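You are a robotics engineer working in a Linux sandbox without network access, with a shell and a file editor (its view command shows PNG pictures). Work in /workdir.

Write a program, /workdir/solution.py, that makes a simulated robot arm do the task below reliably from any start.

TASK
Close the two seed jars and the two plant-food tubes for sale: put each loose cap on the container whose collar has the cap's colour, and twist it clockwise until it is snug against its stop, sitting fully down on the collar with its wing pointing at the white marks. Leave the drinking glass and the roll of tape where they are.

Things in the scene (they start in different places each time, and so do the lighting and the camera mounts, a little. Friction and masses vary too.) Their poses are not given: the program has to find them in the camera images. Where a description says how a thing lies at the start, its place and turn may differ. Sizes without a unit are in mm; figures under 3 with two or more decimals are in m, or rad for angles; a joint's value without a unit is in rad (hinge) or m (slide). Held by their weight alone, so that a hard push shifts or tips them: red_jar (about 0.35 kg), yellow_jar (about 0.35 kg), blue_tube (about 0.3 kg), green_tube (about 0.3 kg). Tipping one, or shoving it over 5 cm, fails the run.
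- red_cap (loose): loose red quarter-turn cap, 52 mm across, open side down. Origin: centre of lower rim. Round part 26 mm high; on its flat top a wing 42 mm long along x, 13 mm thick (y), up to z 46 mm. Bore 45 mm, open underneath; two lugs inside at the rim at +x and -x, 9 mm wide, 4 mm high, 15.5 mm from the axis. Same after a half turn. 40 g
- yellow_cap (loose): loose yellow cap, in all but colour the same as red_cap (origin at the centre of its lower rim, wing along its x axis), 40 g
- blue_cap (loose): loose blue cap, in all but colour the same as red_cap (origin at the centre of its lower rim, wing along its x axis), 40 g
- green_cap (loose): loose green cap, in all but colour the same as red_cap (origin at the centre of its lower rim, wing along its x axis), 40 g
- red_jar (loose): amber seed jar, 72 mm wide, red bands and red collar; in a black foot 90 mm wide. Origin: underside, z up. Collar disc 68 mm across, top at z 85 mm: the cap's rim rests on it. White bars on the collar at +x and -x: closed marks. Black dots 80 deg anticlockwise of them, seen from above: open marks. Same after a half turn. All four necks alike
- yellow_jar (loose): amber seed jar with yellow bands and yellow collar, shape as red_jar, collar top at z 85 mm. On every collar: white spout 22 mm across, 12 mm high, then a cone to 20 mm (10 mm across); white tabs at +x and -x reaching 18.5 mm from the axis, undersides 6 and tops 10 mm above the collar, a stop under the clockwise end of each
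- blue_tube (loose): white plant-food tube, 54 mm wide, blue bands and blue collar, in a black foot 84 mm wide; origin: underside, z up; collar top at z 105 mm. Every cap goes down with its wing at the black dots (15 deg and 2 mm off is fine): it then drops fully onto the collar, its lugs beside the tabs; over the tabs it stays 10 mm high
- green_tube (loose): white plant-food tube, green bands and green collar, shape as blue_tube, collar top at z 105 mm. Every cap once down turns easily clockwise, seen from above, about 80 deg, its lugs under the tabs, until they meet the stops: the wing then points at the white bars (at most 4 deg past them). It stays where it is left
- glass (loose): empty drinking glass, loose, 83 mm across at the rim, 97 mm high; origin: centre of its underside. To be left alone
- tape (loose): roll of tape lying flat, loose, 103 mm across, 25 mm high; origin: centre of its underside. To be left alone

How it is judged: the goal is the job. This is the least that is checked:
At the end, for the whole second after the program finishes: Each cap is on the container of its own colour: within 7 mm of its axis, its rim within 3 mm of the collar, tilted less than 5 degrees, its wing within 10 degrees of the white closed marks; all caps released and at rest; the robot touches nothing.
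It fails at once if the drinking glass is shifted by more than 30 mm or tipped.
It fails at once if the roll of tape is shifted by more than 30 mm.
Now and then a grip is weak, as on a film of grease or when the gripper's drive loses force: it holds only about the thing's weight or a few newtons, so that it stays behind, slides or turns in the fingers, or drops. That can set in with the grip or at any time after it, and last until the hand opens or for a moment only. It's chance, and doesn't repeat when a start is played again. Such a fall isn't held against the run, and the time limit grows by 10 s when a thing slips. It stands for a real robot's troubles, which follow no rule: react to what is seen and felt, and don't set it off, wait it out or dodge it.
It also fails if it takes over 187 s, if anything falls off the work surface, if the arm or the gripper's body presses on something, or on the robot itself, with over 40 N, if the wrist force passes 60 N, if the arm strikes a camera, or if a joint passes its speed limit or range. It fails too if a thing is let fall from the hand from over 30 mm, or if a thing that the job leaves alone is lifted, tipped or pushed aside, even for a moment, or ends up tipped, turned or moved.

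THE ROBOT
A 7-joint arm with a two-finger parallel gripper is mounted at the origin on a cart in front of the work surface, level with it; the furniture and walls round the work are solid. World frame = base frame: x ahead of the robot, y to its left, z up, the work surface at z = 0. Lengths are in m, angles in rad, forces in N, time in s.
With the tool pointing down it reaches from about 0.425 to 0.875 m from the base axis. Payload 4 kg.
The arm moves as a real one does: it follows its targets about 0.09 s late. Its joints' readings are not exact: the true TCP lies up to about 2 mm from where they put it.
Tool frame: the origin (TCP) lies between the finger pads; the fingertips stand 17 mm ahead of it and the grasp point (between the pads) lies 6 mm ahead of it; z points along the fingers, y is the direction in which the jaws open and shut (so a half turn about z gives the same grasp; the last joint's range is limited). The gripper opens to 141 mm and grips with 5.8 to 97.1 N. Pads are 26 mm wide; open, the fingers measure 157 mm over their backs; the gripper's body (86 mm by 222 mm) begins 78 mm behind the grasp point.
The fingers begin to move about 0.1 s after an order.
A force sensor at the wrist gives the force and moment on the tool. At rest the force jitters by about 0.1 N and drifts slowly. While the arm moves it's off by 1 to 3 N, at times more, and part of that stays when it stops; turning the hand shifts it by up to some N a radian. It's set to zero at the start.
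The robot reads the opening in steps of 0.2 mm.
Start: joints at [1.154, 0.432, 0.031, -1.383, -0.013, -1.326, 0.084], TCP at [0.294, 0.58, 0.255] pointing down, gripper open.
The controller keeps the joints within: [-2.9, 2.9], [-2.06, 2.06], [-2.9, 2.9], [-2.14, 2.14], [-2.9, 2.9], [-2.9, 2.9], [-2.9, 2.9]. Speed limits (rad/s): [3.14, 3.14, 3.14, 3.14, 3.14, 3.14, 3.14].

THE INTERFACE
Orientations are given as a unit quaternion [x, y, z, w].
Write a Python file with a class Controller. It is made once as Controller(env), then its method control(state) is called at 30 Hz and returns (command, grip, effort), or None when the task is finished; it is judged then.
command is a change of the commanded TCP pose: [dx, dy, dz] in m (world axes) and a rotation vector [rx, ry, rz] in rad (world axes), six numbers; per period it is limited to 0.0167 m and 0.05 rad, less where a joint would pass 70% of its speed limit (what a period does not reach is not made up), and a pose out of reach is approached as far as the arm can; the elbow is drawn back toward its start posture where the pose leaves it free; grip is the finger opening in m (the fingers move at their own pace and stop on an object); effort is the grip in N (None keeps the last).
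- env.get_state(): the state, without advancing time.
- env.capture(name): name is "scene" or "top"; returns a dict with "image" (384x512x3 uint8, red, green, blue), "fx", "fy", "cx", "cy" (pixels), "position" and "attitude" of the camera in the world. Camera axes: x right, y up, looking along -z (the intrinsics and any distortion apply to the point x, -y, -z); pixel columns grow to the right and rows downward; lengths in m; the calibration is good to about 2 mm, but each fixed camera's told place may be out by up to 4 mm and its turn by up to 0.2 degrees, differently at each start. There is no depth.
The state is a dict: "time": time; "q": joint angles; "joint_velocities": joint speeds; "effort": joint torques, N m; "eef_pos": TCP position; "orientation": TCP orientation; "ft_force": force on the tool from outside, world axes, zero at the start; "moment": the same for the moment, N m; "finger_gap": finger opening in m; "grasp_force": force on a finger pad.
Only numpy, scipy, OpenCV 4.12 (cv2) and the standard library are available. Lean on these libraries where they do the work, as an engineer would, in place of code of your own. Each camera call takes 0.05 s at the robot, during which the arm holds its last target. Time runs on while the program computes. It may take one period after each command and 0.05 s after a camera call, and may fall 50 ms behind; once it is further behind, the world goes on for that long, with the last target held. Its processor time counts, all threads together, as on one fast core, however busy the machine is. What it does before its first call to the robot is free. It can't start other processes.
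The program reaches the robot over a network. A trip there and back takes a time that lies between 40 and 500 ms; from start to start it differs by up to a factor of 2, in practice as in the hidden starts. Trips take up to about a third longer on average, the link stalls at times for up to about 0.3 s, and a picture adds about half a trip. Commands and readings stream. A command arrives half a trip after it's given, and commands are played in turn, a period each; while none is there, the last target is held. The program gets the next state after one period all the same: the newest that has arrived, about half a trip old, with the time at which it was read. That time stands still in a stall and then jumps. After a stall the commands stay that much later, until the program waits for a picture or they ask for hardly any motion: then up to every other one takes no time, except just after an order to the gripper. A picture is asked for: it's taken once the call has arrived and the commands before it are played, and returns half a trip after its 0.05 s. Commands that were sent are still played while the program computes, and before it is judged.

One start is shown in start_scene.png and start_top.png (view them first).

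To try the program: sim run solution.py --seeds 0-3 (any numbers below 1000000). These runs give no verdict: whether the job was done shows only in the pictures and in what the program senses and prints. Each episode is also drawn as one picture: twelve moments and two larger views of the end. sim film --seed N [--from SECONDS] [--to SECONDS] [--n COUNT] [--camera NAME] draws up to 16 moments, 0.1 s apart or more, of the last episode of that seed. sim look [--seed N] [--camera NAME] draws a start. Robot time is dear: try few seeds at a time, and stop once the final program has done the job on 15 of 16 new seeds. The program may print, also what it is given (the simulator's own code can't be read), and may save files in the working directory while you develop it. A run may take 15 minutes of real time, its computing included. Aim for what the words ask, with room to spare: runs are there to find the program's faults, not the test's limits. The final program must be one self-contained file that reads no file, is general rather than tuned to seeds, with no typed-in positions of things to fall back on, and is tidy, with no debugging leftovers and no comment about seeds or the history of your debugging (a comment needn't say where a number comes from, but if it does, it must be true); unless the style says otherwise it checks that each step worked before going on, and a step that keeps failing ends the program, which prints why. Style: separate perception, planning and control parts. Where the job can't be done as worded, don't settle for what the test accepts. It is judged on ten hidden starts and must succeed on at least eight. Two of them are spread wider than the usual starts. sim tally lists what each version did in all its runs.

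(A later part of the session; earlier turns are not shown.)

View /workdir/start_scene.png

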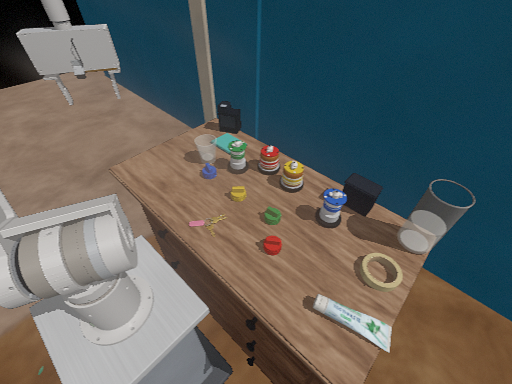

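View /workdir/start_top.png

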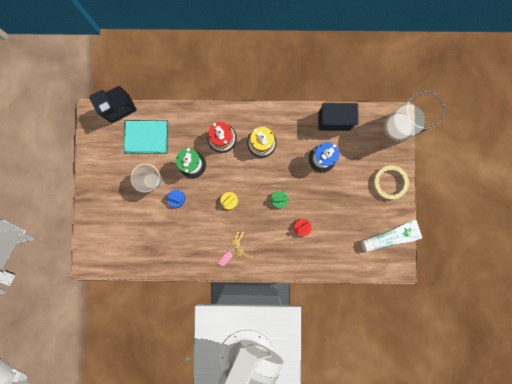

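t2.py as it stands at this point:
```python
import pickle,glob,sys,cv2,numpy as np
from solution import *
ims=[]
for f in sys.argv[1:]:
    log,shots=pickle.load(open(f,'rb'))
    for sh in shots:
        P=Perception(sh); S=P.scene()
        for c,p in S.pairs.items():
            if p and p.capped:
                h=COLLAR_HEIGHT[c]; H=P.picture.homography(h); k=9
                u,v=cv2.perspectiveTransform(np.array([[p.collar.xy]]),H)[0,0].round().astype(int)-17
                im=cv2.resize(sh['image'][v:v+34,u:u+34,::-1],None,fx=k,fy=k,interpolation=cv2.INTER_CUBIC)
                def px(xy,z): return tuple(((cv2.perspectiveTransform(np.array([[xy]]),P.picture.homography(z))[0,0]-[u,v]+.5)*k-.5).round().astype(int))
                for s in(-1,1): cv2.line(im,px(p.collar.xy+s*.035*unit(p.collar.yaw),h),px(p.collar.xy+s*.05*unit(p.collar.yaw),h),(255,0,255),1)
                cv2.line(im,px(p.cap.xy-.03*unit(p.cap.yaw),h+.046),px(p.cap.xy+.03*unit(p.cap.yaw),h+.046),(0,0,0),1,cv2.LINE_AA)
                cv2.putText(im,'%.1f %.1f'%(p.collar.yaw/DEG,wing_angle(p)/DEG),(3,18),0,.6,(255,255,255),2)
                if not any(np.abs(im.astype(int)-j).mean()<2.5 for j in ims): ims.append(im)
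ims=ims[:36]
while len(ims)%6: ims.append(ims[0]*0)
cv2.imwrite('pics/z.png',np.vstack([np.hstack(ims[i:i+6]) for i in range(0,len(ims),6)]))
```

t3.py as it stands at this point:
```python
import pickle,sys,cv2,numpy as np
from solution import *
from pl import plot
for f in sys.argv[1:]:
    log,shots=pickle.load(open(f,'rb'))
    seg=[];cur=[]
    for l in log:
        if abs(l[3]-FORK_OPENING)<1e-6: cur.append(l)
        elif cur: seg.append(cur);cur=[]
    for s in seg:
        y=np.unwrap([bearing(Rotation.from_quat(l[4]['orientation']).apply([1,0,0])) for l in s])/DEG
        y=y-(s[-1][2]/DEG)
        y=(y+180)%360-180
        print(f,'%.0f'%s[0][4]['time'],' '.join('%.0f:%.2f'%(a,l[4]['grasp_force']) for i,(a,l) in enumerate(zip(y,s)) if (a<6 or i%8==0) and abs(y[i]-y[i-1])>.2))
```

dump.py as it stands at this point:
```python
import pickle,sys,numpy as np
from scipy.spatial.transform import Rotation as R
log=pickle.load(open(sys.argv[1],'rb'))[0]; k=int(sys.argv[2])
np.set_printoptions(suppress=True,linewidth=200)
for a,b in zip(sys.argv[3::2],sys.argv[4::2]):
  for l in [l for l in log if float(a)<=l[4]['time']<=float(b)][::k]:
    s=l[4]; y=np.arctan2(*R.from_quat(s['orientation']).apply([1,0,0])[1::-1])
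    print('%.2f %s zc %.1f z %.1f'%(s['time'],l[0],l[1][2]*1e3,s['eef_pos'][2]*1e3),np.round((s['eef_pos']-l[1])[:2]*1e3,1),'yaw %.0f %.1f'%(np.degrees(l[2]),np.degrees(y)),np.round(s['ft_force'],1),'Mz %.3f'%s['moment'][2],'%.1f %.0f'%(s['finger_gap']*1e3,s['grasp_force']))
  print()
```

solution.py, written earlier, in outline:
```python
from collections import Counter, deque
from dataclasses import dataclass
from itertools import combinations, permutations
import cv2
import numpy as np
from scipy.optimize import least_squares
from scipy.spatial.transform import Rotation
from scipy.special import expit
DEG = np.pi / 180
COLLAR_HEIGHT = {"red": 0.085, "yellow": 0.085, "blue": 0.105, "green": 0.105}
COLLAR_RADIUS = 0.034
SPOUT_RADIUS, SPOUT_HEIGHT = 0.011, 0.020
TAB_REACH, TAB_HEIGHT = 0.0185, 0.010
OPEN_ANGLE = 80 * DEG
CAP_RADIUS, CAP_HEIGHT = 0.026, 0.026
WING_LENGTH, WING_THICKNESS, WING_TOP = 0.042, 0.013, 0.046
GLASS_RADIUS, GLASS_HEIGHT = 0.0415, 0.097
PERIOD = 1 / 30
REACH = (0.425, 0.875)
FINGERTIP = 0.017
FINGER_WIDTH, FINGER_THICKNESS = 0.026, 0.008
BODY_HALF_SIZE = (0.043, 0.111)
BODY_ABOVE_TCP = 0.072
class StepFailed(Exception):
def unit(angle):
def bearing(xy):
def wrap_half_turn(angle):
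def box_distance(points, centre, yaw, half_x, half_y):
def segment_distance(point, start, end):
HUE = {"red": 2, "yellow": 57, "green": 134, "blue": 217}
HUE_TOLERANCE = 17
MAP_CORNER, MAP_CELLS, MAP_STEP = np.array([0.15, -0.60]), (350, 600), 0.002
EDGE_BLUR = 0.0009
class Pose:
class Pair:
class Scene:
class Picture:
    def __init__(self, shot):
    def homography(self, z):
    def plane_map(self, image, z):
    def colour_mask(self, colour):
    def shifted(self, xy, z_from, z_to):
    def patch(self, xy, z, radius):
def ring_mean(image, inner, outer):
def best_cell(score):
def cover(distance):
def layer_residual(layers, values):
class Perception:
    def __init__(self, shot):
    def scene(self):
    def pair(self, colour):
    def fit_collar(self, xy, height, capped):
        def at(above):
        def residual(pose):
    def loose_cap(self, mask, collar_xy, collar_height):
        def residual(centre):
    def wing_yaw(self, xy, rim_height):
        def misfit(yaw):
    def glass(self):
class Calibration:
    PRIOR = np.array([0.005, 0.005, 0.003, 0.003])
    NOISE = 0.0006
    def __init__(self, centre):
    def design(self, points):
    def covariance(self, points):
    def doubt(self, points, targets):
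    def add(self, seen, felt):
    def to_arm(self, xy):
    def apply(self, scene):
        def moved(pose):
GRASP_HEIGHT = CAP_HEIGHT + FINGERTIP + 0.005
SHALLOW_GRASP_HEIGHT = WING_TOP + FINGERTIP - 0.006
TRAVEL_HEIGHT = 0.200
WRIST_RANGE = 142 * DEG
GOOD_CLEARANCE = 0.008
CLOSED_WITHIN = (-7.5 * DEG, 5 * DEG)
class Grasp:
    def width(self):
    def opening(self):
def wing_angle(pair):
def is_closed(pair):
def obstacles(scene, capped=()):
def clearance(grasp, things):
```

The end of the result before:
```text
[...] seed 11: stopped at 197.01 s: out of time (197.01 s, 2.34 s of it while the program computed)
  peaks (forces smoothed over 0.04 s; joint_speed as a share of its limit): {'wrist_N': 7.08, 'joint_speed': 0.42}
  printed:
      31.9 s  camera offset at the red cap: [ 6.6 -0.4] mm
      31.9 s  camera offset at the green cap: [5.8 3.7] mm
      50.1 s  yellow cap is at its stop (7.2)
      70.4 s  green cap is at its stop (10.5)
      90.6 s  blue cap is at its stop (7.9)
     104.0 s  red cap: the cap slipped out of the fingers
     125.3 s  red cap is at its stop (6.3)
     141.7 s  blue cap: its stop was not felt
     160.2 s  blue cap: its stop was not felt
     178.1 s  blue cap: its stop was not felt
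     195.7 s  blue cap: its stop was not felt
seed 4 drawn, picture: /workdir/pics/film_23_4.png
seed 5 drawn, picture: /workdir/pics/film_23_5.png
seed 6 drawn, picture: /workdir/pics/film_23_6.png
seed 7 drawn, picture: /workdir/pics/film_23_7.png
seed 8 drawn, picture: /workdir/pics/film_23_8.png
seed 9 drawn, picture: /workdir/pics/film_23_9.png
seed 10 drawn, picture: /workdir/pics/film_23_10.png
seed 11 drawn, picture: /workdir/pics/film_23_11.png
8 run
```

```bash
cd /workdir; cat > t4.py <<'E'
import pickle,sys,numpy as np
from solution import *
for f in sys.argv[1:]:
    log,shots=pickle.load(open(f,'rb')); print(f,len(log))
    for sh in shots[2:]:
        sc=Perception(sh).scene()
        print('  ',' '.join(f"{c[0]}:{p.collar.xy[0]*1e3:.1f},{p.collar.xy[1]*1e3:.1f},{p.collar.yaw/DEG:.0f}"+(f"[W{wing_angle(p)/DEG:.1f}]" if p.capped else f"(cap {p.cap.xy[0]*1e3:.0f},{p.cap.xy[1]*1e3:.0f},{p.cap.yaw/DEG:.0f})" if p.cap else '[nocap]') for c,p in sc.pairs.items()))
E
ls data/r*; F=$(ls data/r*.pkl | grep -v -e 39715 -e 2235 -e 28873 -e 3066 -e 64316); python3 t4.py $F; python3 t2.py $F
```

View /workdir/pics/z.png

```text
data/r1807.pkl
data/r2235.pkl
data/r26359.pkl
data/r28873.pkl
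data/r3066.pkl
data/r39715.pkl
data/r59801.pkl
data/r64316.pkl
data/r1807.pkl 5400
   r:596.1,-274.0,-44(cap 450,-21,9) y:567.0,120.3,-4(cap 529,221,-78) g:654.3,-105.2,-14(cap 402,-228,-3) b:671.1,27.9,-35(cap 436,67,-7)
   r:596.1,-273.8,-46[W90.1] y:567.0,120.3,-3(cap 529,221,-78) g:654.3,-105.2,-14(cap 402,-228,-3) b:671.1,28.0,-35(cap 436,67,-7)
   r:596.0,-273.8,-46[W-0.4] y:567.0,120.3,-3(cap 529,221,-78) g:654.3,-105.2,-14(cap 402,-228,-3) b:671.1,28.0,-35(cap 436,67,-7)
   r:596.1,-273.9,-46[W1.7] y:567.0,120.3,-4(cap 529,221,-78) g:654.3,-105.2,-14(cap 402,-228,-3) b:671.1,27.9,-35(cap 436,67,-7)
   r:596.1,-273.9,-46[W1.7] y:566.9,120.4,-4[W-2.6] g:654.3,-105.2,-14(cap 402,-228,-3) b:671.1,27.9,-35(cap 436,67,-7)
   r:596.1,-273.9,-46[W1.7] y:566.9,120.4,-4[W-2.6] g:654.4,-105.4,-15[W-2.0] b:671.1,27.9,-35(cap 436,67,-7)
   r:596.1,-273.9,-46[W1.7] y:566.9,120.4,-4[W-2.6] g:654.4,-105.4,-15[W-2.0] b:671.1,28.0,65[W76.4]
   r:596.1,-273.9,-46[W1.6] y:566.9,120.4,-4[W-2.6] g:654.4,-105.4,-15[W85.0] b:676.2,27.8,-83[W-27.0]
   r:596.1,-273.9,-46[W1.7] y:566.9,120.4,-4[W-2.6] g:654.6,-105.5,-15[W-2.9] b:676.2,27.9,-83[W-26.9]
   r:596.1,-273.9,-46[W1.7] y:566.9,120.4,-4[W-2.6] g:654.7,-105.6,-15[W1.5] b:676.2,27.8,-83[W-27.0]
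   r:596.1,-273.9,-46[W1.7] y:566.9,120.4,-4[W-2.6] g:654.7,-105.6,-15[W1.5] b:684.0,26.4,50[W52.9]
data/r26359.pkl 4287
   r:697.2,-95.3,-14(cap 503,32,-2) y:656.7,53.6,35(cap 371,246,-53) g:554.3,-256.5,29(cap 439,-130,47) b:581.3,-120.0,-18(cap 439,184,45)
   r:697.5,-95.4,-14[W88.5] y:656.7,53.6,36(cap 371,246,-53) g:554.4,-256.5,29(cap 439,-130,47) b:581.3,-120.1,-18(cap 439,184,45)
   r:692.7,-94.6,-13[W94.8] y:656.7,53.6,35(cap 371,246,-53) g:554.3,-256.5,29(cap 439,-130,47) b:581.3,-120.1,-18(cap 439,184,45)
   r:695.7,-95.3,-13[W93.2] y:656.7,53.6,35(cap 371,246,-53) g:554.3,-256.5,29(cap 439,-130,47) b:581.3,-120.0,-18(cap 439,184,45)
   r:700.1,-96.0,-12[W92.5] y:656.7,53.6,35(cap 371,246,-53) g:554.4,-256.5,29(cap 439,-130,47) b:581.3,-120.1,-18(cap 439,184,45)
   r:704.9,-96.8,-12[W-4.2] y:656.7,53.6,35(cap 371,246,-53) g:554.3,-256.5,29(cap 439,-130,47) b:581.3,-120.1,-18(cap 439,184,45)
   r:704.9,-96.9,-12[W-4.2] y:656.9,53.7,34[W-1.8] g:554.4,-256.5,29(cap 439,-130,47) b:581.3,-120.1,-18(cap 439,184,45)
   r:704.9,-96.8,-12[W-4.2] y:656.9,53.7,34[W-1.8] g:554.4,-256.8,28[W-1.7] b:581.3,-120.1,-18(cap 439,184,45)
   r:704.9,-96.8,-12[W89.8] y:656.9,53.7,34[W-1.8] g:554.4,-256.8,28[W-1.7] b:581.5,-119.9,-19[W-3.3]
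data/r59801.pkl 5400
   r:547.6,-92.3,-50(cap 392,-281,-26) y:499.8,-215.0,0(cap 413,-142,-48) g:608.6,42.9,29(cap 370,337,61) b:577.0,-341.5,-40(cap 511,28,38)
   r:547.6,-92.3,-50(cap 392,-281,-26) y:500.1,-214.7,-0[W1.4] g:608.6,42.9,29(cap 370,337,61) b:577.0,-341.5,-40(cap 511,28,37)
   r:547.6,-92.3,-49(cap 392,-281,-26) y:500.1,-214.7,-0[W-1.6] g:608.8,43.5,29[W-5.4] b:577.0,-341.5,-40(cap 511,28,37)
   r:547.6,-92.3,-50(cap 392,-281,-26) y:500.1,-214.7,-0[W-1.1] g:608.8,43.5,29[W-5.4] b:577.5,-341.7,-38[W-18.5]
   r:547.6,-92.3,-50(cap 388,-278,-26) y:500.1,-214.7,-0[W1.4] g:608.8,43.5,29[W-5.4] b:577.5,-341.7,-38[W-18.5]
   r:547.9,-91.8,-49[W-2.8] y:500.1,-214.7,-0[W1.4] g:608.8,43.5,29[W-5.4] b:577.5,-341.7,-38[W-18.9]
   r:547.9,-91.7,-49[W-2.8] y:500.1,-214.7,-0[W1.4] g:608.8,43.5,29[W-5.4] b:579.0,-340.6,-41[W-23.3]
   r:547.9,-91.8,-49[W-2.7] y:500.1,-214.7,-0[W1.4] g:608.8,43.5,29[W-5.3] b:581.6,-339.7,-46[W-18.9]
   r:547.9,-91.7,-49[W-2.8] y:500.1,-214.7,-0[W1.4] g:608.8,43.5,29[W-5.3] b:583.4,-339.3,-49[W-19.3]
```

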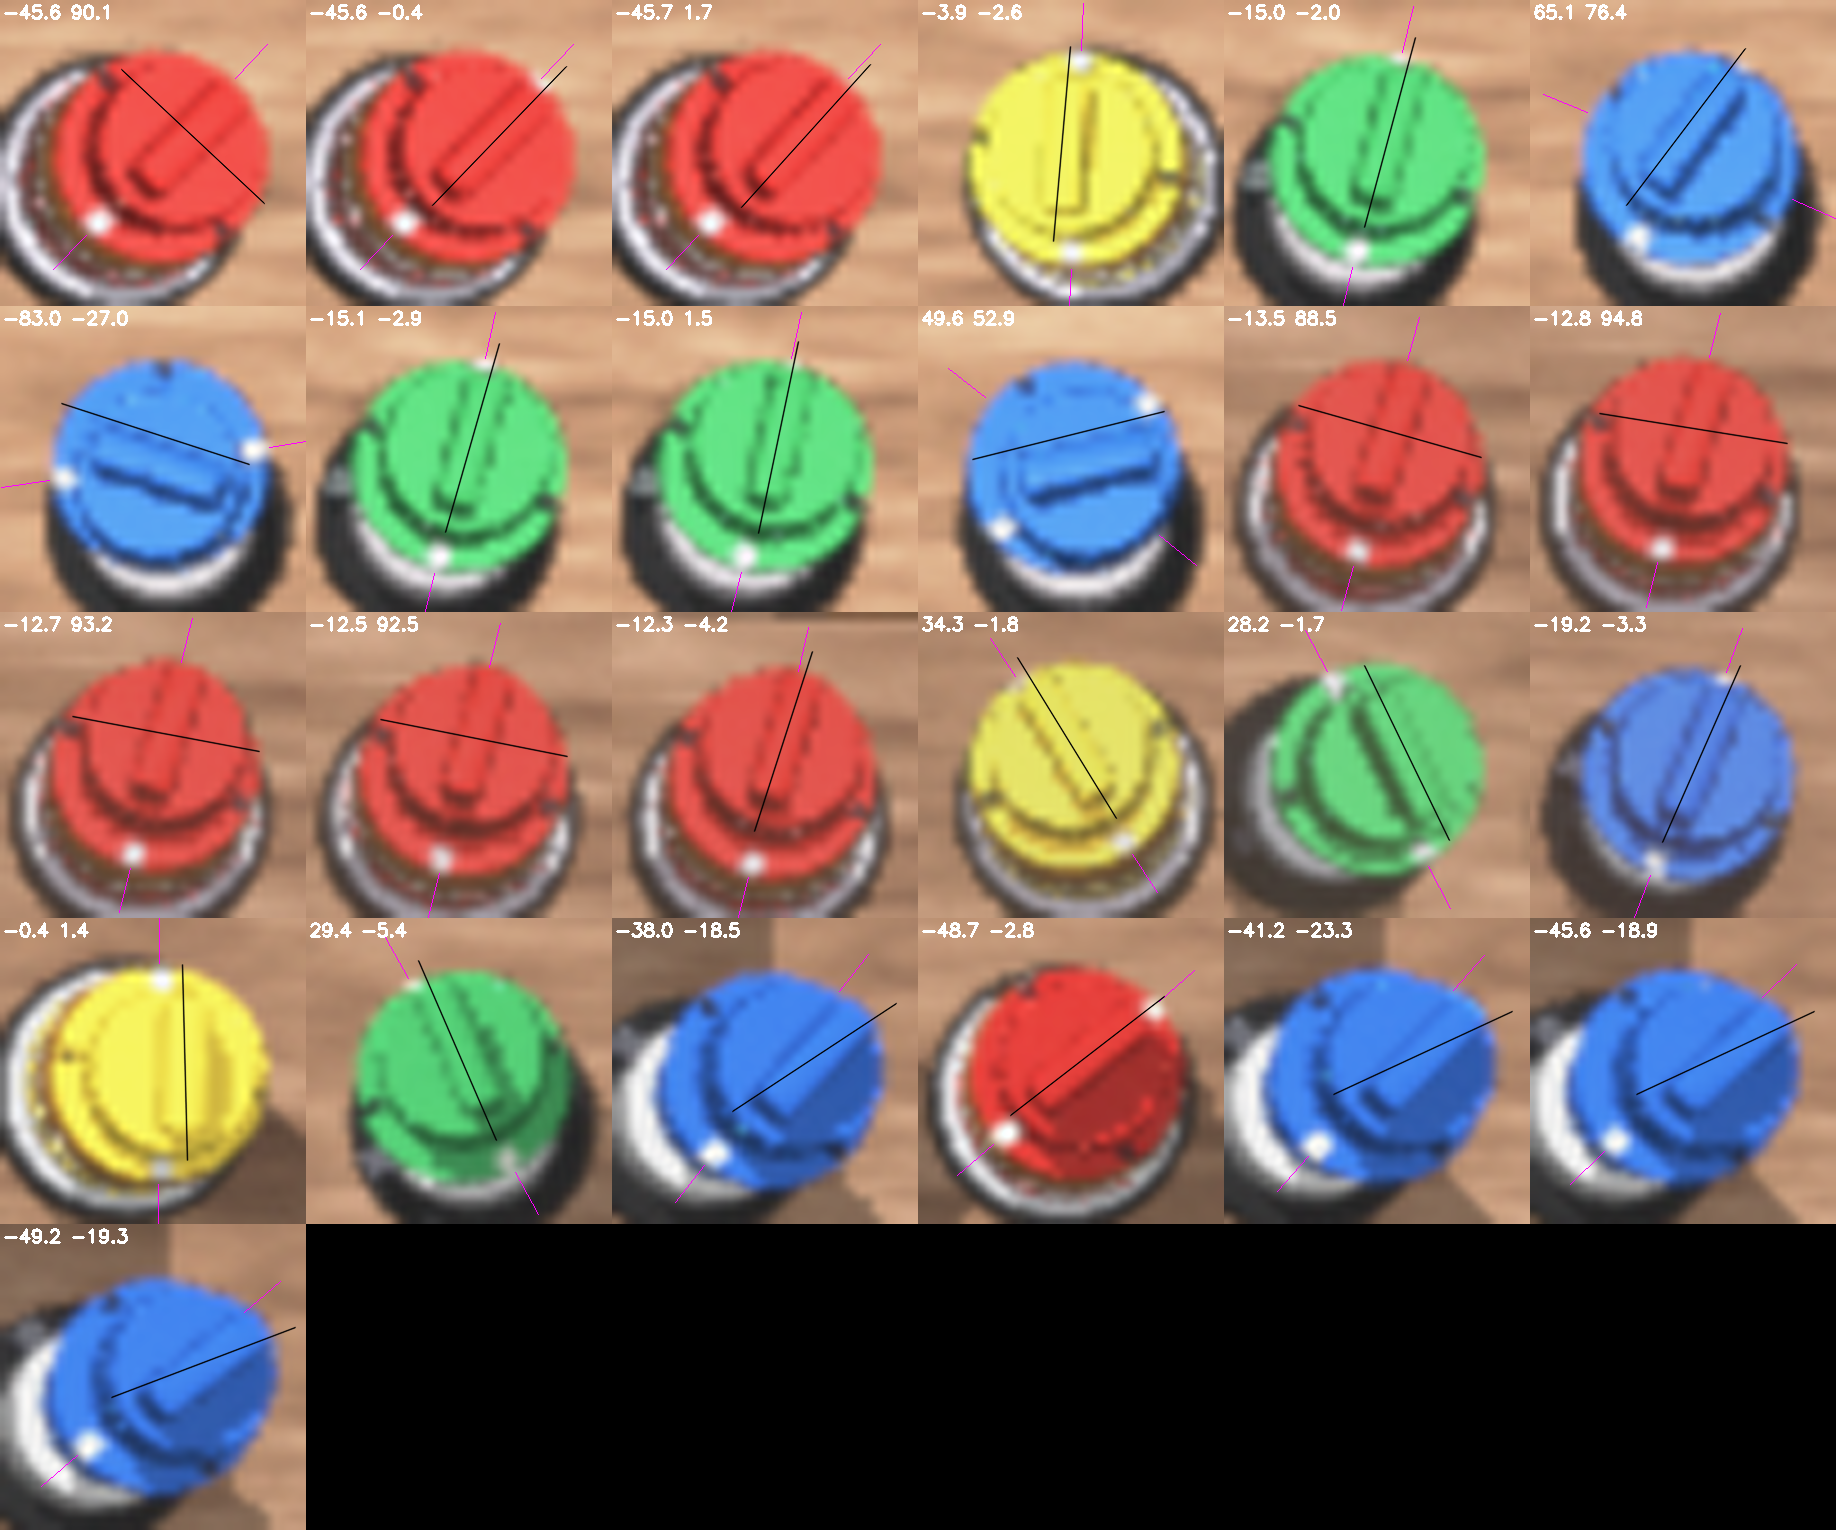

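```bash
cd /workdir; mv data/r*.pkl old/; cat > t3.py <<'E'
import pickle,sys,cv2,numpy as np
from solution import *
ims=[]
for f in sys.argv[1:]:
    log,shots=pickle.load(open(f,'rb'))
    seg=[];cur=[]
    for i,l in enumerate(log):
        if abs(l[3]-FORK_OPENING)<1e-6: cur.append(l)
        elif cur: seg.append(cur+log[i:i+12]);cur=[]
    for s in seg:
        if s[0][2]-s[-1][2]<75*DEG: continue
        y=np.array([wrap_half_turn(bearing(Rotation.from_quat(l[4]['orientation']).apply([1,0,0]))-s[0][2]+40*DEG) for l in s])/DEG+40
        s=s[-150:];y=y[-150:]
        im=np.full((150,300,3),255,np.uint8)
        for g in(.2,.4,.6,.8): cv2.line(im,(0,int(150-g*150)),(300,int(150-g*150)),(220,220,220))
        cv2.polylines(im,[np.c_[np.arange(len(s))*2,150-150*np.clip([l[4]['grasp_force'] for l in s],0,1)].astype(np.int32)],False,(0,0,255))
        cv2.polylines(im,[np.c_[np.arange(len(s))*2,150-10*np.clip(-y,0,15)].astype(np.int32)],False,(255,0,0))
        cv2.polylines(im,[np.c_[np.arange(len(s))*2,75-10*np.clip([(l[4]['eef_pos'][2]-l[1][2])*1e3 for l in s],-7,7)].astype(np.int32)],False,(0,180,0))
        cv2.putText(im,f[-10:-4]+' %.0f'%s[0][4]['time'],(3,14),0,.5,(0,0,0)); im[:,-1]=0;im[-1]=0; ims.append(im)
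while len(ims)%6: ims.append(ims[0]*0)
cv2.imwrite('pics/z.png',np.vstack([np.hstack(ims[i:i+6]) for i in range(0,len(ims),6)]))
E
python3 t3.py old/r*.pkl; python3 t4.py old/r28873.pkl old/r39715.pkl old/r64316.pkl;  python3 dump.py old/r28873.pkl 4 17 27; python3 dump.py old/r64316.pkl 2 39 41.5;python3 dump.py old/r59801.pkl 2 101.5 104
```

View /workdir/pics/z.png

```text
old/r28873.pkl 3318
   r:636.4,-35.9,29(cap 491,-35,38) y:641.2,87.6,-25(cap 418,-322,74) g:497.6,-238.7,-9(cap 471,238,-3) b:530.8,-122.6,-14(cap 482,101,-34)
   r:636.1,-36.2,28[W-0.9] y:641.2,87.6,-25(cap 418,-322,74) g:497.6,-238.7,-9(cap 471,238,-3) b:530.8,-122.6,-14(cap 482,101,-33)
   r:636.1,-36.2,28[W-1.0] y:641.1,87.6,-25[W3.2] g:497.6,-238.7,-9(cap 472,238,-3) b:530.8,-122.6,-14(cap 482,101,-34)
   r:636.1,-36.2,28[W-0.9] y:641.2,87.6,-25[W2.6] g:497.3,-238.6,-8[W-5.9] b:530.8,-122.6,-14(cap 482,101,-33)
   r:636.1,-36.2,28[W-0.9] y:641.2,87.6,-25[W3.1] g:497.3,-238.6,-8[W-6.4] b:530.4,-122.8,-14[W-1.5]
old/r39715.pkl 3761
   r:600.1,159.6,-23(cap 438,217,31) y:621.6,-232.4,-28(cap 489,304,-50) g:587.2,35.7,35(cap 467,14,85) b:587.7,-107.7,-49(cap 527,-197,-40)
   r:600.1,159.6,-23[W-3.3] y:621.7,-232.4,-28(cap 489,304,-50) g:587.2,35.7,35(cap 467,14,85) b:587.7,-107.7,-49(cap 527,-197,-40)
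   r:600.1,159.6,-23[W-3.2] y:621.6,-232.4,-28(cap 489,304,-50) g:586.7,36.1,35[W-2.2] b:587.7,-107.7,-49(cap 527,-198,-40)
   r:600.1,159.6,-23[W-3.3] y:621.7,-232.4,-28(cap 489,304,-50) g:586.7,36.1,35[W-2.2] b:587.4,-107.9,-48[W-4.5]
   r:600.1,159.6,-23[W-3.3] y:621.1,-232.1,-28[W-6.0] g:586.7,36.1,35[W-2.2] b:587.4,-107.9,-47[W-4.6]
   r:600.1,159.6,-23[W-3.2] y:621.1,-231.9,-27[W-6.3] g:586.7,36.1,35[W-2.2] b:587.4,-107.8,-47[W-4.5]
old/r64316.pkl 3774
   r:564.9,-111.8,-37(cap 399,-215,52) y:591.5,-240.0,-18(cap 526,148,74) g:690.8,123.7,44(cap 419,75,-8) b:682.3,-1.3,34(cap 470,-157,76)
   r:564.9,-111.8,-37(cap 399,-215,52) y:591.5,-240.0,-18(cap 526,148,74) g:690.8,123.7,44(cap 416,74,-7) b:682.3,-1.3,34(cap 470,-157,76)
   r:564.9,-111.8,-37(cap 399,-215,52) y:591.5,-240.0,-18(cap 526,148,74) g:691.0,123.6,44[W-1.6] b:682.3,-1.3,34(cap 470,-157,76)
   r:564.9,-111.8,-37(cap 399,-215,52) y:591.5,-240.0,-18(cap 526,148,74) g:691.0,123.6,44[W-1.5] b:682.1,-1.4,36[W-7.0]
   r:565.0,-112.0,-38[W-1.6] y:591.5,-240.0,-18(cap 526,148,74) g:691.0,123.6,44[W-1.6] b:682.1,-1.3,35[W-6.1]
   r:565.0,-112.0,-38[W-1.6] y:591.3,-240.2,-18[W-0.7] g:691.0,123.6,44[W-1.6] b:682.1,-1.4,36[W-7.1]
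17.01  zc 200.0 z 201.7 [  4.1 -23.6] yaw -91 -80.6 [ 4.5 12.7  0.2] Mz 0.031 64.0 0
17.14  zc 195.5 z 201.8 [ 1.4 -9.3] yaw -91 -86.8 [ 4.5 13.7  0.1] Mz 0.051 64.0 0
17.28  zc 176.8 z 201.9 [-0.1 -1.8] yaw -91 -90.6 [ 4.9 13.   0. ] Mz 0.050 64.0 0
17.41  zc 148.0 z 200.9 [-0.8  0.8] yaw -91 -91.3 [ 5.1 12.8  1.6] Mz 0.063 64.0 0
17.55  zc 116.2 z 185.9 [0.8 1. ] yaw -91 -91.4 [ 4.6 12.4  1. ] Mz 0.069 64.0 0
17.60  zc 89.3 z 176.9 [1.  0.6] yaw -91 -91.4 [ 4.2 12.   0.6] Mz 0.074 64.0 0
17.82  zc 74.0 z 129.7 [0.6 0.1] yaw -91 -91.5 [ 5.1 13.7 -5.5] Mz 0.057 64.0 0
17.95  zc 72.0 z 113.5 [ 1.7 -0.5] yaw -91 -91.5 [ 5.  11.9  0.7] Mz 0.074 64.0 0
18.08  zc 72.0 z 88.6 [ 1.7 -0.1] yaw -91 -91.5 [ 5.6 12.3 -0.8] Mz 0.059 64.0 0
18.22  zc 72.0 z 74.7 [ 1.2 -0.8] yaw -91 -91.6 [ 5.4 11.9 -1.4] Mz 0.059 64.0 0
18.35  zc 70.7 z 72.4 [ 1.4 -1.4] yaw -91 -91.8 [ 5.1 12.8 -0. ] Mz 0.051 64.0 0
18.48  zc 68.0 z 71.4 [ 0.7 -1.1] yaw -91 -91.7 [ 5.  12.2 -0.1] Mz 0.062 64.0 0
18.62  zc 65.3 z 70.4 [-0.1 -0.6] yaw -91 -91.6 [ 5.2 12.5  0.2] Mz 0.059 64.0 0
18.74  zc 62.7 z 69.2 [-0.3 -0.3] yaw -91 -91.5 [ 4.9 12.7 -0.1] Mz 0.071 64.0 0
18.88  zc 60.0 z 67.6 [-0.2  0.1] yaw -91 -91.5 [ 4.7 12.8  0.1] Mz 0.061 64.0 0
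19.02  zc 57.3 z 66.1 [0.1 0.3] yaw -91 -91.5 [ 4.8 12.3  0.1] Mz 0.058 64.0 0
19.15  zc 54.7 z 64.1 [0.4 0.5] yaw -91 -91.5 [ 4.8 12.3  0. ] Mz 0.063 64.0 0
19.28  zc 52.0 z 60.7 [0.2 0.3] yaw -91 -91.5 [ 4.8 12.7  0.1] Mz 0.070 64.0 0
19.42  zc 49.3 z 57.5 [0.  0.1] yaw -91 -91.5 [ 4.8 12.6  0.5] Mz 0.069 64.0 0
19.55  zc 48.0 z 54.5 [-0.1  0. ] yaw -91 -91.5 [ 5.5 12.3 -0.4] Mz 0.067 64.0 0
19.68  zc 48.0 z 51.7 [-0.1 -0. ] yaw -91 -91.5 [ 4.5 12.9  0.5] Mz 0.065 64.0 0
19.81  zc 48.0 z 49.1 [-0.1 -0. ] yaw -91 -91.5 [ 5.  12.7 -0. ] Mz 0.059 64.0 0
19.95  zc 48.0 z 47.9 [-0.2 -0.1] yaw -91 -91.5 [ 4.6 12.6  0. ] Mz 0.075 64.0 0
20.08  zc 48.0 z 47.5 [-0.2 -0.1] yaw -91 -91.5 [ 4.4 12.7 -0.1] Mz 0.068 64.0 0
20.22  zc 48.0 z 47.1 [-0.3 -0.2] yaw -91 -91.5 [ 4.6 12.7 -0.1] Mz 0.071 64.0 0
20.35  zc 48.0 z 46.8 [-0.5 -0.3] yaw -91 -91.5 [ 4.8 12.2 -0.1] Mz 0.069 62.3 0
20.48  zc 48.0 z 46.4 [-0.6 -0.4] yaw -91 -91.5 [ 4.6 12.1 -0.3] Mz 0.066 46.4 0
20.62  zc 48.0 z 46.9 [-0.5 -0.3] yaw -91 -91.5 [ 4.9 12.4 -0.5] Mz 0.064 42.0 10
20.75  zc 48.0 z 47.4 [-0.3 -0.2] yaw -91 -91.5 [ 4.7 12.6 -0.5] Mz 0.063 42.0 10
20.88  zc 48.0 z 47.8 [-0.1 -0.1] yaw -91 -91.5 [ 4.7 12.6 -0.2] Mz 0.068 42.0 10
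21.02  zc 48.0 z 47.9 [-0.1 -0. ] yaw -91 -91.5 [ 4.7 12.4 -0.2] Mz 0.072 42.0 10
21.14  zc 48.0 z 48.0 [-0.1 -0. ] yaw -91 -91.5 [ 4.8 12.4  0.1] Mz 0.072 53.9 0
21.28  zc 48.4 z 48.0 [-0.1 -0. ] yaw -91 -91.5 [ 4.8 12.3 -0.1] Mz 0.064 63.5 0
21.42  zc 57.0 z 48.0 [-0.1 -0. ] yaw -91 -91.5 [ 4.8 12.4 -0.2] Mz 0.063 64.0 0
21.55  zc 65.6 z 48.0 [-0.1 -0. ] yaw -91 -91.5 [ 4.6 12.4 -0.1] Mz 0.067 64.0 0
21.68  zc 66.0 z 49.2 [0.1 0. ] yaw -91 -91.5 [ 5.2 13.3 -0.4] Mz 0.060 64.0 0
21.82  zc 66.0 z 57.1 [-3.3 -2.1] yaw -88 -91.5 [ 3.4 11.7  0.4] Mz 0.066 64.0 0
21.95  zc 66.0 z 65.1 [-1.1 -0.9] yaw -83 -91.5 [ 4.7 12.1  0.9] Mz 0.062 64.0 0
22.08  zc 66.0 z 65.9 [-0.1  0.4] yaw -77 -90.5 [ 4.7 12.4 -0.6] Mz 0.055 64.0 0
22.22  zc 66.0 z 66.6 [0.7 1.6] yaw -69 -87.5 [ 4.  12.1 -0.3] Mz 0.057 64.0 0
22.35  zc 66.0 z 67.3 [1.7 2.8] yaw -60 -82.5 [ 4.4 12.7 -0.3] Mz 0.035 64.0 0
22.48  zc 66.0 z 67.3 [1.3 2.8] yaw -50 -75.8 [ 3.2 12.3 -0.5] Mz 0.031 64.0 0
22.62  zc 66.0 z 67.3 [1.1 2.7] yaw -40 -67.7 [ 2.1 12.3  0.2] Mz 0.018 64.0 0
22.75  zc 66.0 z 67.3 [1.1 2.7] yaw -31 -58.6 [ 1.  11.2 -0.2] Mz 0.001 64.0 0
22.88  zc 66.0 z 67.3 [1.1 2.7] yaw -22 -48.8 [ 0.2 11.4 -0.3] Mz -0.021 64.0 0
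23.02  zc 66.0 z 67.3 [1.2 2.6] yaw -14 -38.8 [-0.7 11.6 -1.2] Mz -0.039 64.0 0
23.15  zc 66.0 z 67.3 [1.2 2.6] yaw -8 -29.1 [-1.8  9.9 -0.2] Mz -0.051 64.0 0
23.27  zc 66.0 z 67.3 [1.2 2.6] yaw -4 -21.0 [-2.1  9.3  0.1] Mz -0.053 64.0 0
23.42  zc 66.0 z 67.4 [1.2 2.6] yaw -2 -13.0 [-2.4  8.   0.2] Mz -0.057 64.0 0
23.54  zc 64.7 z 67.4 [1.2 2.6] yaw -1 -7.5 [-2.9  6.8 -0.2] Mz -0.062 64.0 0
23.68  zc 62.0 z 67.4 [1.2 2.6] yaw -1 -3.2 [-2.9  7.   0. ] Mz -0.055 64.0 0
23.82  zc 59.3 z 67.4 [1.2 2.5] yaw -1 -1.3 [-2.5  6.8 -0.1] Mz -0.069 64.0 0
23.95  zc 56.7 z 67.0 [1.4 1.7] yaw -1 -1.2 [-2.9  6.4  0.6] Mz -0.070 64.0 0
24.08  zc 54.0 z 64.0 [1.  0.8] yaw -1 -1.3 [-2.8  6.4  0.1] Mz -0.075 64.0 0
24.22  zc 51.3 z 60.2 [0.5 0.3] yaw -1 -1.4 [-3.   6.9 -0.2] Mz -0.059 64.0 0
24.35  zc 48.7 z 56.8 [0.1 0.1] yaw -1 -1.5 [-3.   6.9 -0.3] Mz -0.064 64.0 0
24.48  zc 48.0 z 53.8 [-0.  0.] yaw -1 -1.5 [-2.4  6.9  0.5] Mz -0.072 64.0 0
24.62  zc 48.0 z 51.0 [-0.1  0. ] yaw -1 -1.5 [-2.2  7.   0.1] Mz -0.065 64.0 0
24.75  zc 48.0 z 48.4 [-0.2 -0. ] yaw -1 -1.5 [-2.9  6.8 -0.6] Mz -0.072 64.0 0
24.88  zc 48.0 z 47.6 [-0.8 -0.4] yaw -1 -1.5 [-2.5  6.9  0.2] Mz -0.077 64.0 0
25.01  zc 48.0 z 47.2 [-1.5 -0.8] yaw -1 -1.5 [-2.3  7.   0.2] Mz -0.077 64.0 0
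25.15  zc 48.0 z 47.1 [-1.7 -1. ] yaw -1 -1.5 [-2.5  7.  -0.2] Mz -0.076 64.0 0
25.28  zc 48.0 z 47.5 [-0.9 -0.5] yaw -1 -1.5 [-2.4  7.   0.3] Mz -0.067 64.0 0
25.42  zc 48.0 z 47.8 [-0.4 -0.2] yaw -1 -1.5 [-2.8  6.6 -0.1] Mz -0.056 64.0 0
25.55  zc 48.0 z 47.9 [-0.1 -0. ] yaw -1 -1.5 [-2.9  6.6 -0.1] Mz -0.067 64.0 0
25.68  zc 48.0 z 47.9 [-0.   0.1] yaw -1 -1.5 [-2.6  6.5 -0.1] Mz -0.061 64.0 0
25.82  zc 48.0 z 48.0 [0.1 0.1] yaw -1 -1.5 [-2.8  6.8 -0.2] Mz -0.057 64.0 0
25.94  zc 48.0 z 48.0 [0.1 0.1] yaw -1 -1.5 [-2.8  6.8 -0.1] Mz -0.058 60.1 0
26.06  zc 48.0 z 48.0 [0.2 0.2] yaw -1 -1.5 [-2.9  6.6  0.1] Mz -0.064 45.2 0
26.06  zc 48.0 z 48.0 [0.2 0.2] yaw -1 -1.5 [-2.9  6.6  0.1] Mz -0.064 45.2 0
26.35  zc 48.0 z 48.0 [0.  0.1] yaw -1 -1.5 [-2.5  6.8 -0.1] Mz -0.074 12.9 10
26.48  zc 48.0 z 48.0 [-0.  0.] yaw -1 -1.5 [-2.6  6.9 -0. ] Mz -0.060 12.9 10
26.62  zc 48.0 z 48.0 [-0.  0.] yaw -1 -1.5 [-2.5  6.9 -0.1] Mz -0.072 12.9 10
26.75  zc 48.0 z 48.0 [-0.2 -0.1] yaw -1 -1.5 [-2.7  6.9  0. ] Mz -0.069 21.7 0
26.88  zc 49.8 z 48.0 [-0.1 -0.1] yaw -1 -1.5 [-2.7  7.   0.1] Mz -0.069 32.3 0

39.00  zc 51.3 z 58.3 [0. 0.] yaw -8 -7.5 [ 2.1  2.1 -0.1] Mz 0.001 34.9 0
39.07  zc 50.0 z 57.0 [0. 0.] yaw -8 -7.5 [1.7 1.7 0.4] Mz -0.013 34.9 0
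39.13  zc 48.7 z 55.7 [0. 0.] yaw -8 -7.5 [1.6 1.6 0.3] Mz -0.009 34.9 0
39.20  zc 48.0 z 54.3 [0. 0.] yaw -8 -7.5 [1.5 1.9 0.2] Mz -0.018 34.9 0
39.27  zc 48.0 z 53.0 [0. 0.] yaw -8 -7.5 [ 1.2  1.8 -0.2] Mz -0.008 34.9 0
39.33  zc 48.0 z 51.7 [0. 0.] yaw -8 -7.5 [ 1.7  2.  -0.1] Mz -0.022 34.9 0
39.40  zc 48.0 z 50.3 [0. 0.] yaw -8 -7.5 [ 2.2  2.4 -0. ] Mz 0.001 34.9 0
39.45  zc 48.0 z 49.3 [0. 0.] yaw -8 -7.5 [1.8 1.7 0.3] Mz -0.020 34.9 0
39.53  zc 48.0 z 48.2 [-0.1 -0. ] yaw -8 -7.5 [ 1.8  1.7 -0.1] Mz -0.001 34.9 0
39.59  zc 48.0 z 48.0 [-0. -0.] yaw -8 -7.5 [ 1.9  1.6 -0.1] Mz -0.005 34.9 0
39.67  zc 48.0 z 48.0 [0. 0.] yaw -8 -7.5 [ 1.8  1.6 -0.1] Mz 0.008 34.9 0
39.73  zc 48.0 z 48.0 [0. 0.] yaw -8 -7.5 [ 1.8  1.6 -0.2] Mz -0.001 34.9 0
39.80  zc 48.0 z 48.0 [0. 0.] yaw -8 -7.5 [ 1.8  1.8 -0.1] Mz -0.004 34.9 0
39.87  zc 48.0 z 48.0 [0. 0.] yaw -8 -7.5 [ 1.8  1.7 -0.2] Mz -0.011 34.9 0
39.93  zc 48.0 z 48.0 [0. 0.] yaw -8 -7.5 [ 1.6  1.8 -0.1] Mz -0.015 34.9 0
40.00  zc 48.0 z 48.0 [0. 0.] yaw -8 -7.5 [ 1.8  1.8 -0.2] Mz 0.000 30.2 0
40.07  zc 48.0 z 48.0 [0. 0.] yaw -8 -7.5 [ 1.7  1.7 -0.1] Mz -0.006 21.8 0
40.13  zc 48.0 z 48.0 [0. 0.] yaw -8 -7.5 [1.9 1.6 0.6] Mz -0.005 12.9 16
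40.20  zc 48.0 z 48.0 [0.1 0. ] yaw -8 -7.5 [1.9 1.7 0.1] Mz 0.002 12.8 30
40.27  zc 48.4 z 48.0 [0.1 0. ] yaw -8 -7.5 [2.  1.6 0.1] Mz -0.010 12.8 30
40.33  zc 52.0 z 48.0 [0.1 0. ] yaw -8 -7.5 [1.9 1.9 0.2] Mz -0.008 12.9 13
40.39  zc 58.9 z 48.0 [0.1 0. ] yaw -8 -7.5 [2.  1.6 0.2] Mz -0.000 12.9 4
40.47  zc 68.8 z 48.0 [0.1 0. ] yaw -8 -7.5 [1.9 1.8 0. ] Mz -0.006 12.9 3
40.53  zc 81.3 z 48.0 [0.1 0. ] yaw -8 -7.5 [ 2.   1.6 -0.1] Mz -0.005 12.9 3
40.60  zc 95.9 z 48.0 [0.1 0. ] yaw -8 -7.5 [1.9 1.9 0.1] Mz -0.003 12.9 3
40.67  zc 111.7 z 49.0 [-0.8 -0.1] yaw -8 -7.6 [ 2.9  1.  -1.3] Mz -0.001 12.9 3
40.73  zc 128.1 z 53.5 [-3.2 -0.3] yaw -8 -7.6 [ 2.3  2.2 -1.4] Mz -0.008 12.9 3
40.80  zc 144.3 z 63.8 [-4.1 -0.6] yaw -8 -7.6 [ 1.4  1.9 -0.3] Mz -0.007 9.7 0
40.86  zc 159.6 z 74.2 [-3.2 -0.4] yaw -8 -7.5 [ 2.1  1.5 -0.5] Mz -0.001 2.9 0
40.93  zc 173.2 z 89.8 [-1.6 -0.1] yaw -8 -7.5 [ 2.7  2.4 -1.1] Mz -0.009 0.5 0
40.98  zc 184.5 z 101.3 [-1.5  0. ] yaw -8 -7.5 [ 1.   1.  -0.7] Mz 0.012 0.5 0
41.07  zc 193.0 z 121.5 [-1.3  0.1] yaw -8 -7.5 [1.3 1.4 0.3] Mz 0.011 0.5 0
41.13  zc 198.2 z 137.7 [-1.2  0.2] yaw -8 -7.5 [ 2.   1.3 -0.2] Mz 0.011 0.5 0
41.19  zc 200.0 z 151.4 [-1.1  0.4] yaw -8 -7.5 [ 1.9  1.  -0.4] Mz -0.000 0.5 0
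41.27  zc 200.0 z 167.2 [-1.   0.8] yaw -8 -7.4 [2.3 0.9 1. ] Mz -0.006 0.5 0
41.33  zc 200.0 z 177.8 [-1.   1.3] yaw -8 -7.4 [1.6 0.9 0.5] Mz 0.002 0.5 0
41.40  zc 200.0 z 188.3 [-1.   2.1] yaw -8 -7.3 [ 1.1  1.1 -0.2] Mz -0.009 0.5 0
41.47  zc 200.0 z 194.7 [-1.1  2.4] yaw -8 -7.2 [2.  2.9 0.9] Mz -0.008 0.5 0

101.53  zc 51.3 z 61.0 [-0.  -0.1] yaw -116 -116.0 [0.7 4.1 0.9] Mz -0.000 64.0 0
101.58  zc 50.0 z 60.0 [-0.  -0.1] yaw -116 -116.0 [0.9 3.9 0.4] Mz 0.001 64.0 0
101.65  zc 48.7 z 58.5 [-0.1 -0.2] yaw -116 -116.0 [0.3 4.4 0.3] Mz 0.005 64.0 0
101.72  zc 48.0 z 57.0 [-0.1 -0.2] yaw -116 -116.0 [0.5 4.7 0.5] Mz -0.010 64.0 0
101.78  zc 48.0 z 56.0 [-0.2 -0.3] yaw -116 -116.0 [0.5 4.7 0.7] Mz -0.008 64.0 0
101.85  zc 48.0 z 54.5 [-0.2 -0.4] yaw -116 -116.0 [0.4 4.  0.4] Mz 0.003 64.0 0
101.92  zc 48.0 z 53.2 [-0.1 -0.3] yaw -116 -116.0 [0.4 4.4 0.5] Mz -0.007 64.0 0
101.98  zc 48.0 z 51.8 [-0.1 -0.2] yaw -116 -116.0 [0.4 4.8 0.1] Mz 0.003 64.0 0
102.06  zc 48.0 z 50.3 [-0.1 -0.1] yaw -116 -116.0 [0.3 4.4 0.5] Mz -0.004 64.0 0
102.11  zc 48.0 z 49.3 [-0.1 -0.1] yaw -116 -116.0 [-0.   4.4  0.8] Mz -0.005 64.0 0
102.19  zc 48.0 z 48.1 [-0.2  0. ] yaw -116 -116.0 [-0.   4.6  0.3] Mz -0.004 64.0 0
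102.25  zc 48.0 z 48.0 [-0.1  0. ] yaw -116 -116.0 [0.2 4.7 0.4] Mz -0.014 64.0 0
102.33  zc 48.0 z 47.9 [0.  0.1] yaw -116 -116.0 [0.1 4.7 0.2] Mz -0.001 64.0 0
102.38  zc 48.0 z 47.8 [0.  0.2] yaw -116 -116.0 [0.2 4.7 0.2] Mz -0.004 64.0 0
102.45  zc 48.0 z 47.6 [0.1 0.3] yaw -116 -116.0 [0.3 4.7 0.2] Mz -0.014 64.0 0
102.53  zc 48.0 z 47.5 [0.1 0.4] yaw -116 -116.0 [0.3 4.8 0.3] Mz -0.001 64.0 0
102.58  zc 48.0 z 47.5 [-0.   0.4] yaw -116 -116.0 [0.2 4.9 0.6] Mz -0.007 64.0 0
102.66  zc 48.0 z 47.4 [-0.1  0.3] yaw -116 -116.0 [0.1 4.7 0.7] Mz -0.005 64.0 0
102.72  zc 48.0 z 47.3 [-0.2  0.2] yaw -116 -116.0 [-0.   4.9  0.6] Mz 0.008 64.0 0
102.79  zc 48.0 z 47.2 [-0.2  0.2] yaw -116 -116.0 [0.2 4.9 0.6] Mz -0.013 59.1 0
102.85  zc 48.0 z 47.1 [-0.3  0.2] yaw -116 -116.0 [0.4 4.8 0.4] Mz -0.009 51.9 0
102.92  zc 48.0 z 47.0 [-0.3  0.1] yaw -116 -116.0 [-0.   4.6  1.1] Mz -0.012 41.8 19
102.98  zc 48.0 z 47.0 [-0.3  0.1] yaw -116 -116.0 [0.  5.  2.1] Mz -0.010 41.7 30
103.06  zc 48.4 z 47.0 [-0.3  0.1] yaw -116 -116.0 [0.2 4.8 1. ] Mz -0.009 41.7 30
103.12  zc 52.0 z 47.1 [-0.3  0.1] yaw -116 -116.0 [0.1 4.7 0.5] Mz -0.005 41.8 17
103.19  zc 58.9 z 47.3 [-0.3  0.1] yaw -116 -116.0 [0.2 4.9 0.6] Mz -0.007 42.0 2
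103.26  zc 68.8 z 47.4 [-0.2  0.1] yaw -116 -116.0 [0.1 4.9 0.7] Mz -0.004 42.0 1
103.32  zc 81.3 z 47.6 [-0.2  0. ] yaw -116 -116.0 [-0.1  4.9  0.7] Mz 0.001 42.0 1
103.38  zc 95.9 z 47.7 [-0.1  0. ] yaw -116 -116.0 [0.  4.8 0.6] Mz -0.002 42.0 1
103.46  zc 111.7 z 47.9 [-0.1  0. ] yaw -116 -116.0 [0.3 4.9 0.5] Mz 0.004 42.0 1
103.52  zc 128.1 z 48.2 [ 0.  -0.1] yaw -116 -116.0 [0.4 4.9 0.1] Mz -0.008 42.0 1
103.59  zc 144.3 z 50.6 [-0.7  0.1] yaw -116 -116.0 [ 1.6  4.6 -1. ] Mz -0.002 42.0 1
103.66  zc 159.6 z 55.8 [-2.3  1.9] yaw -116 -116.0 [ 0.5  3.8 -1.1] Mz -0.012 42.0 1
103.72  zc 173.2 z 63.7 [-2.7  2.8] yaw -116 -116.0 [-0.1  4.7 -0.3] Mz 0.006 38.8 0
103.78  zc 184.5 z 75.5 [-2.2  2.3] yaw -116 -116.0 [0.2 5.4 0.1] Mz -0.004 19.8 0
103.84  zc 193.0 z 87.5 [-1.6  1.8] yaw -116 -116.0 [ 0.7  5.  -0.8] Mz -0.005 6.4 0
103.92  zc 198.2 z 106.6 [-0.7  1.1] yaw -116 -116.0 [0.7 4.8 0.2] Mz -0.001 1.2 0
103.98  zc 200.0 z 120.9 [-0.6  1.1] yaw -116 -116.0 [ 0.5  4.  -0.1] Mz -0.005 0.5 0
```

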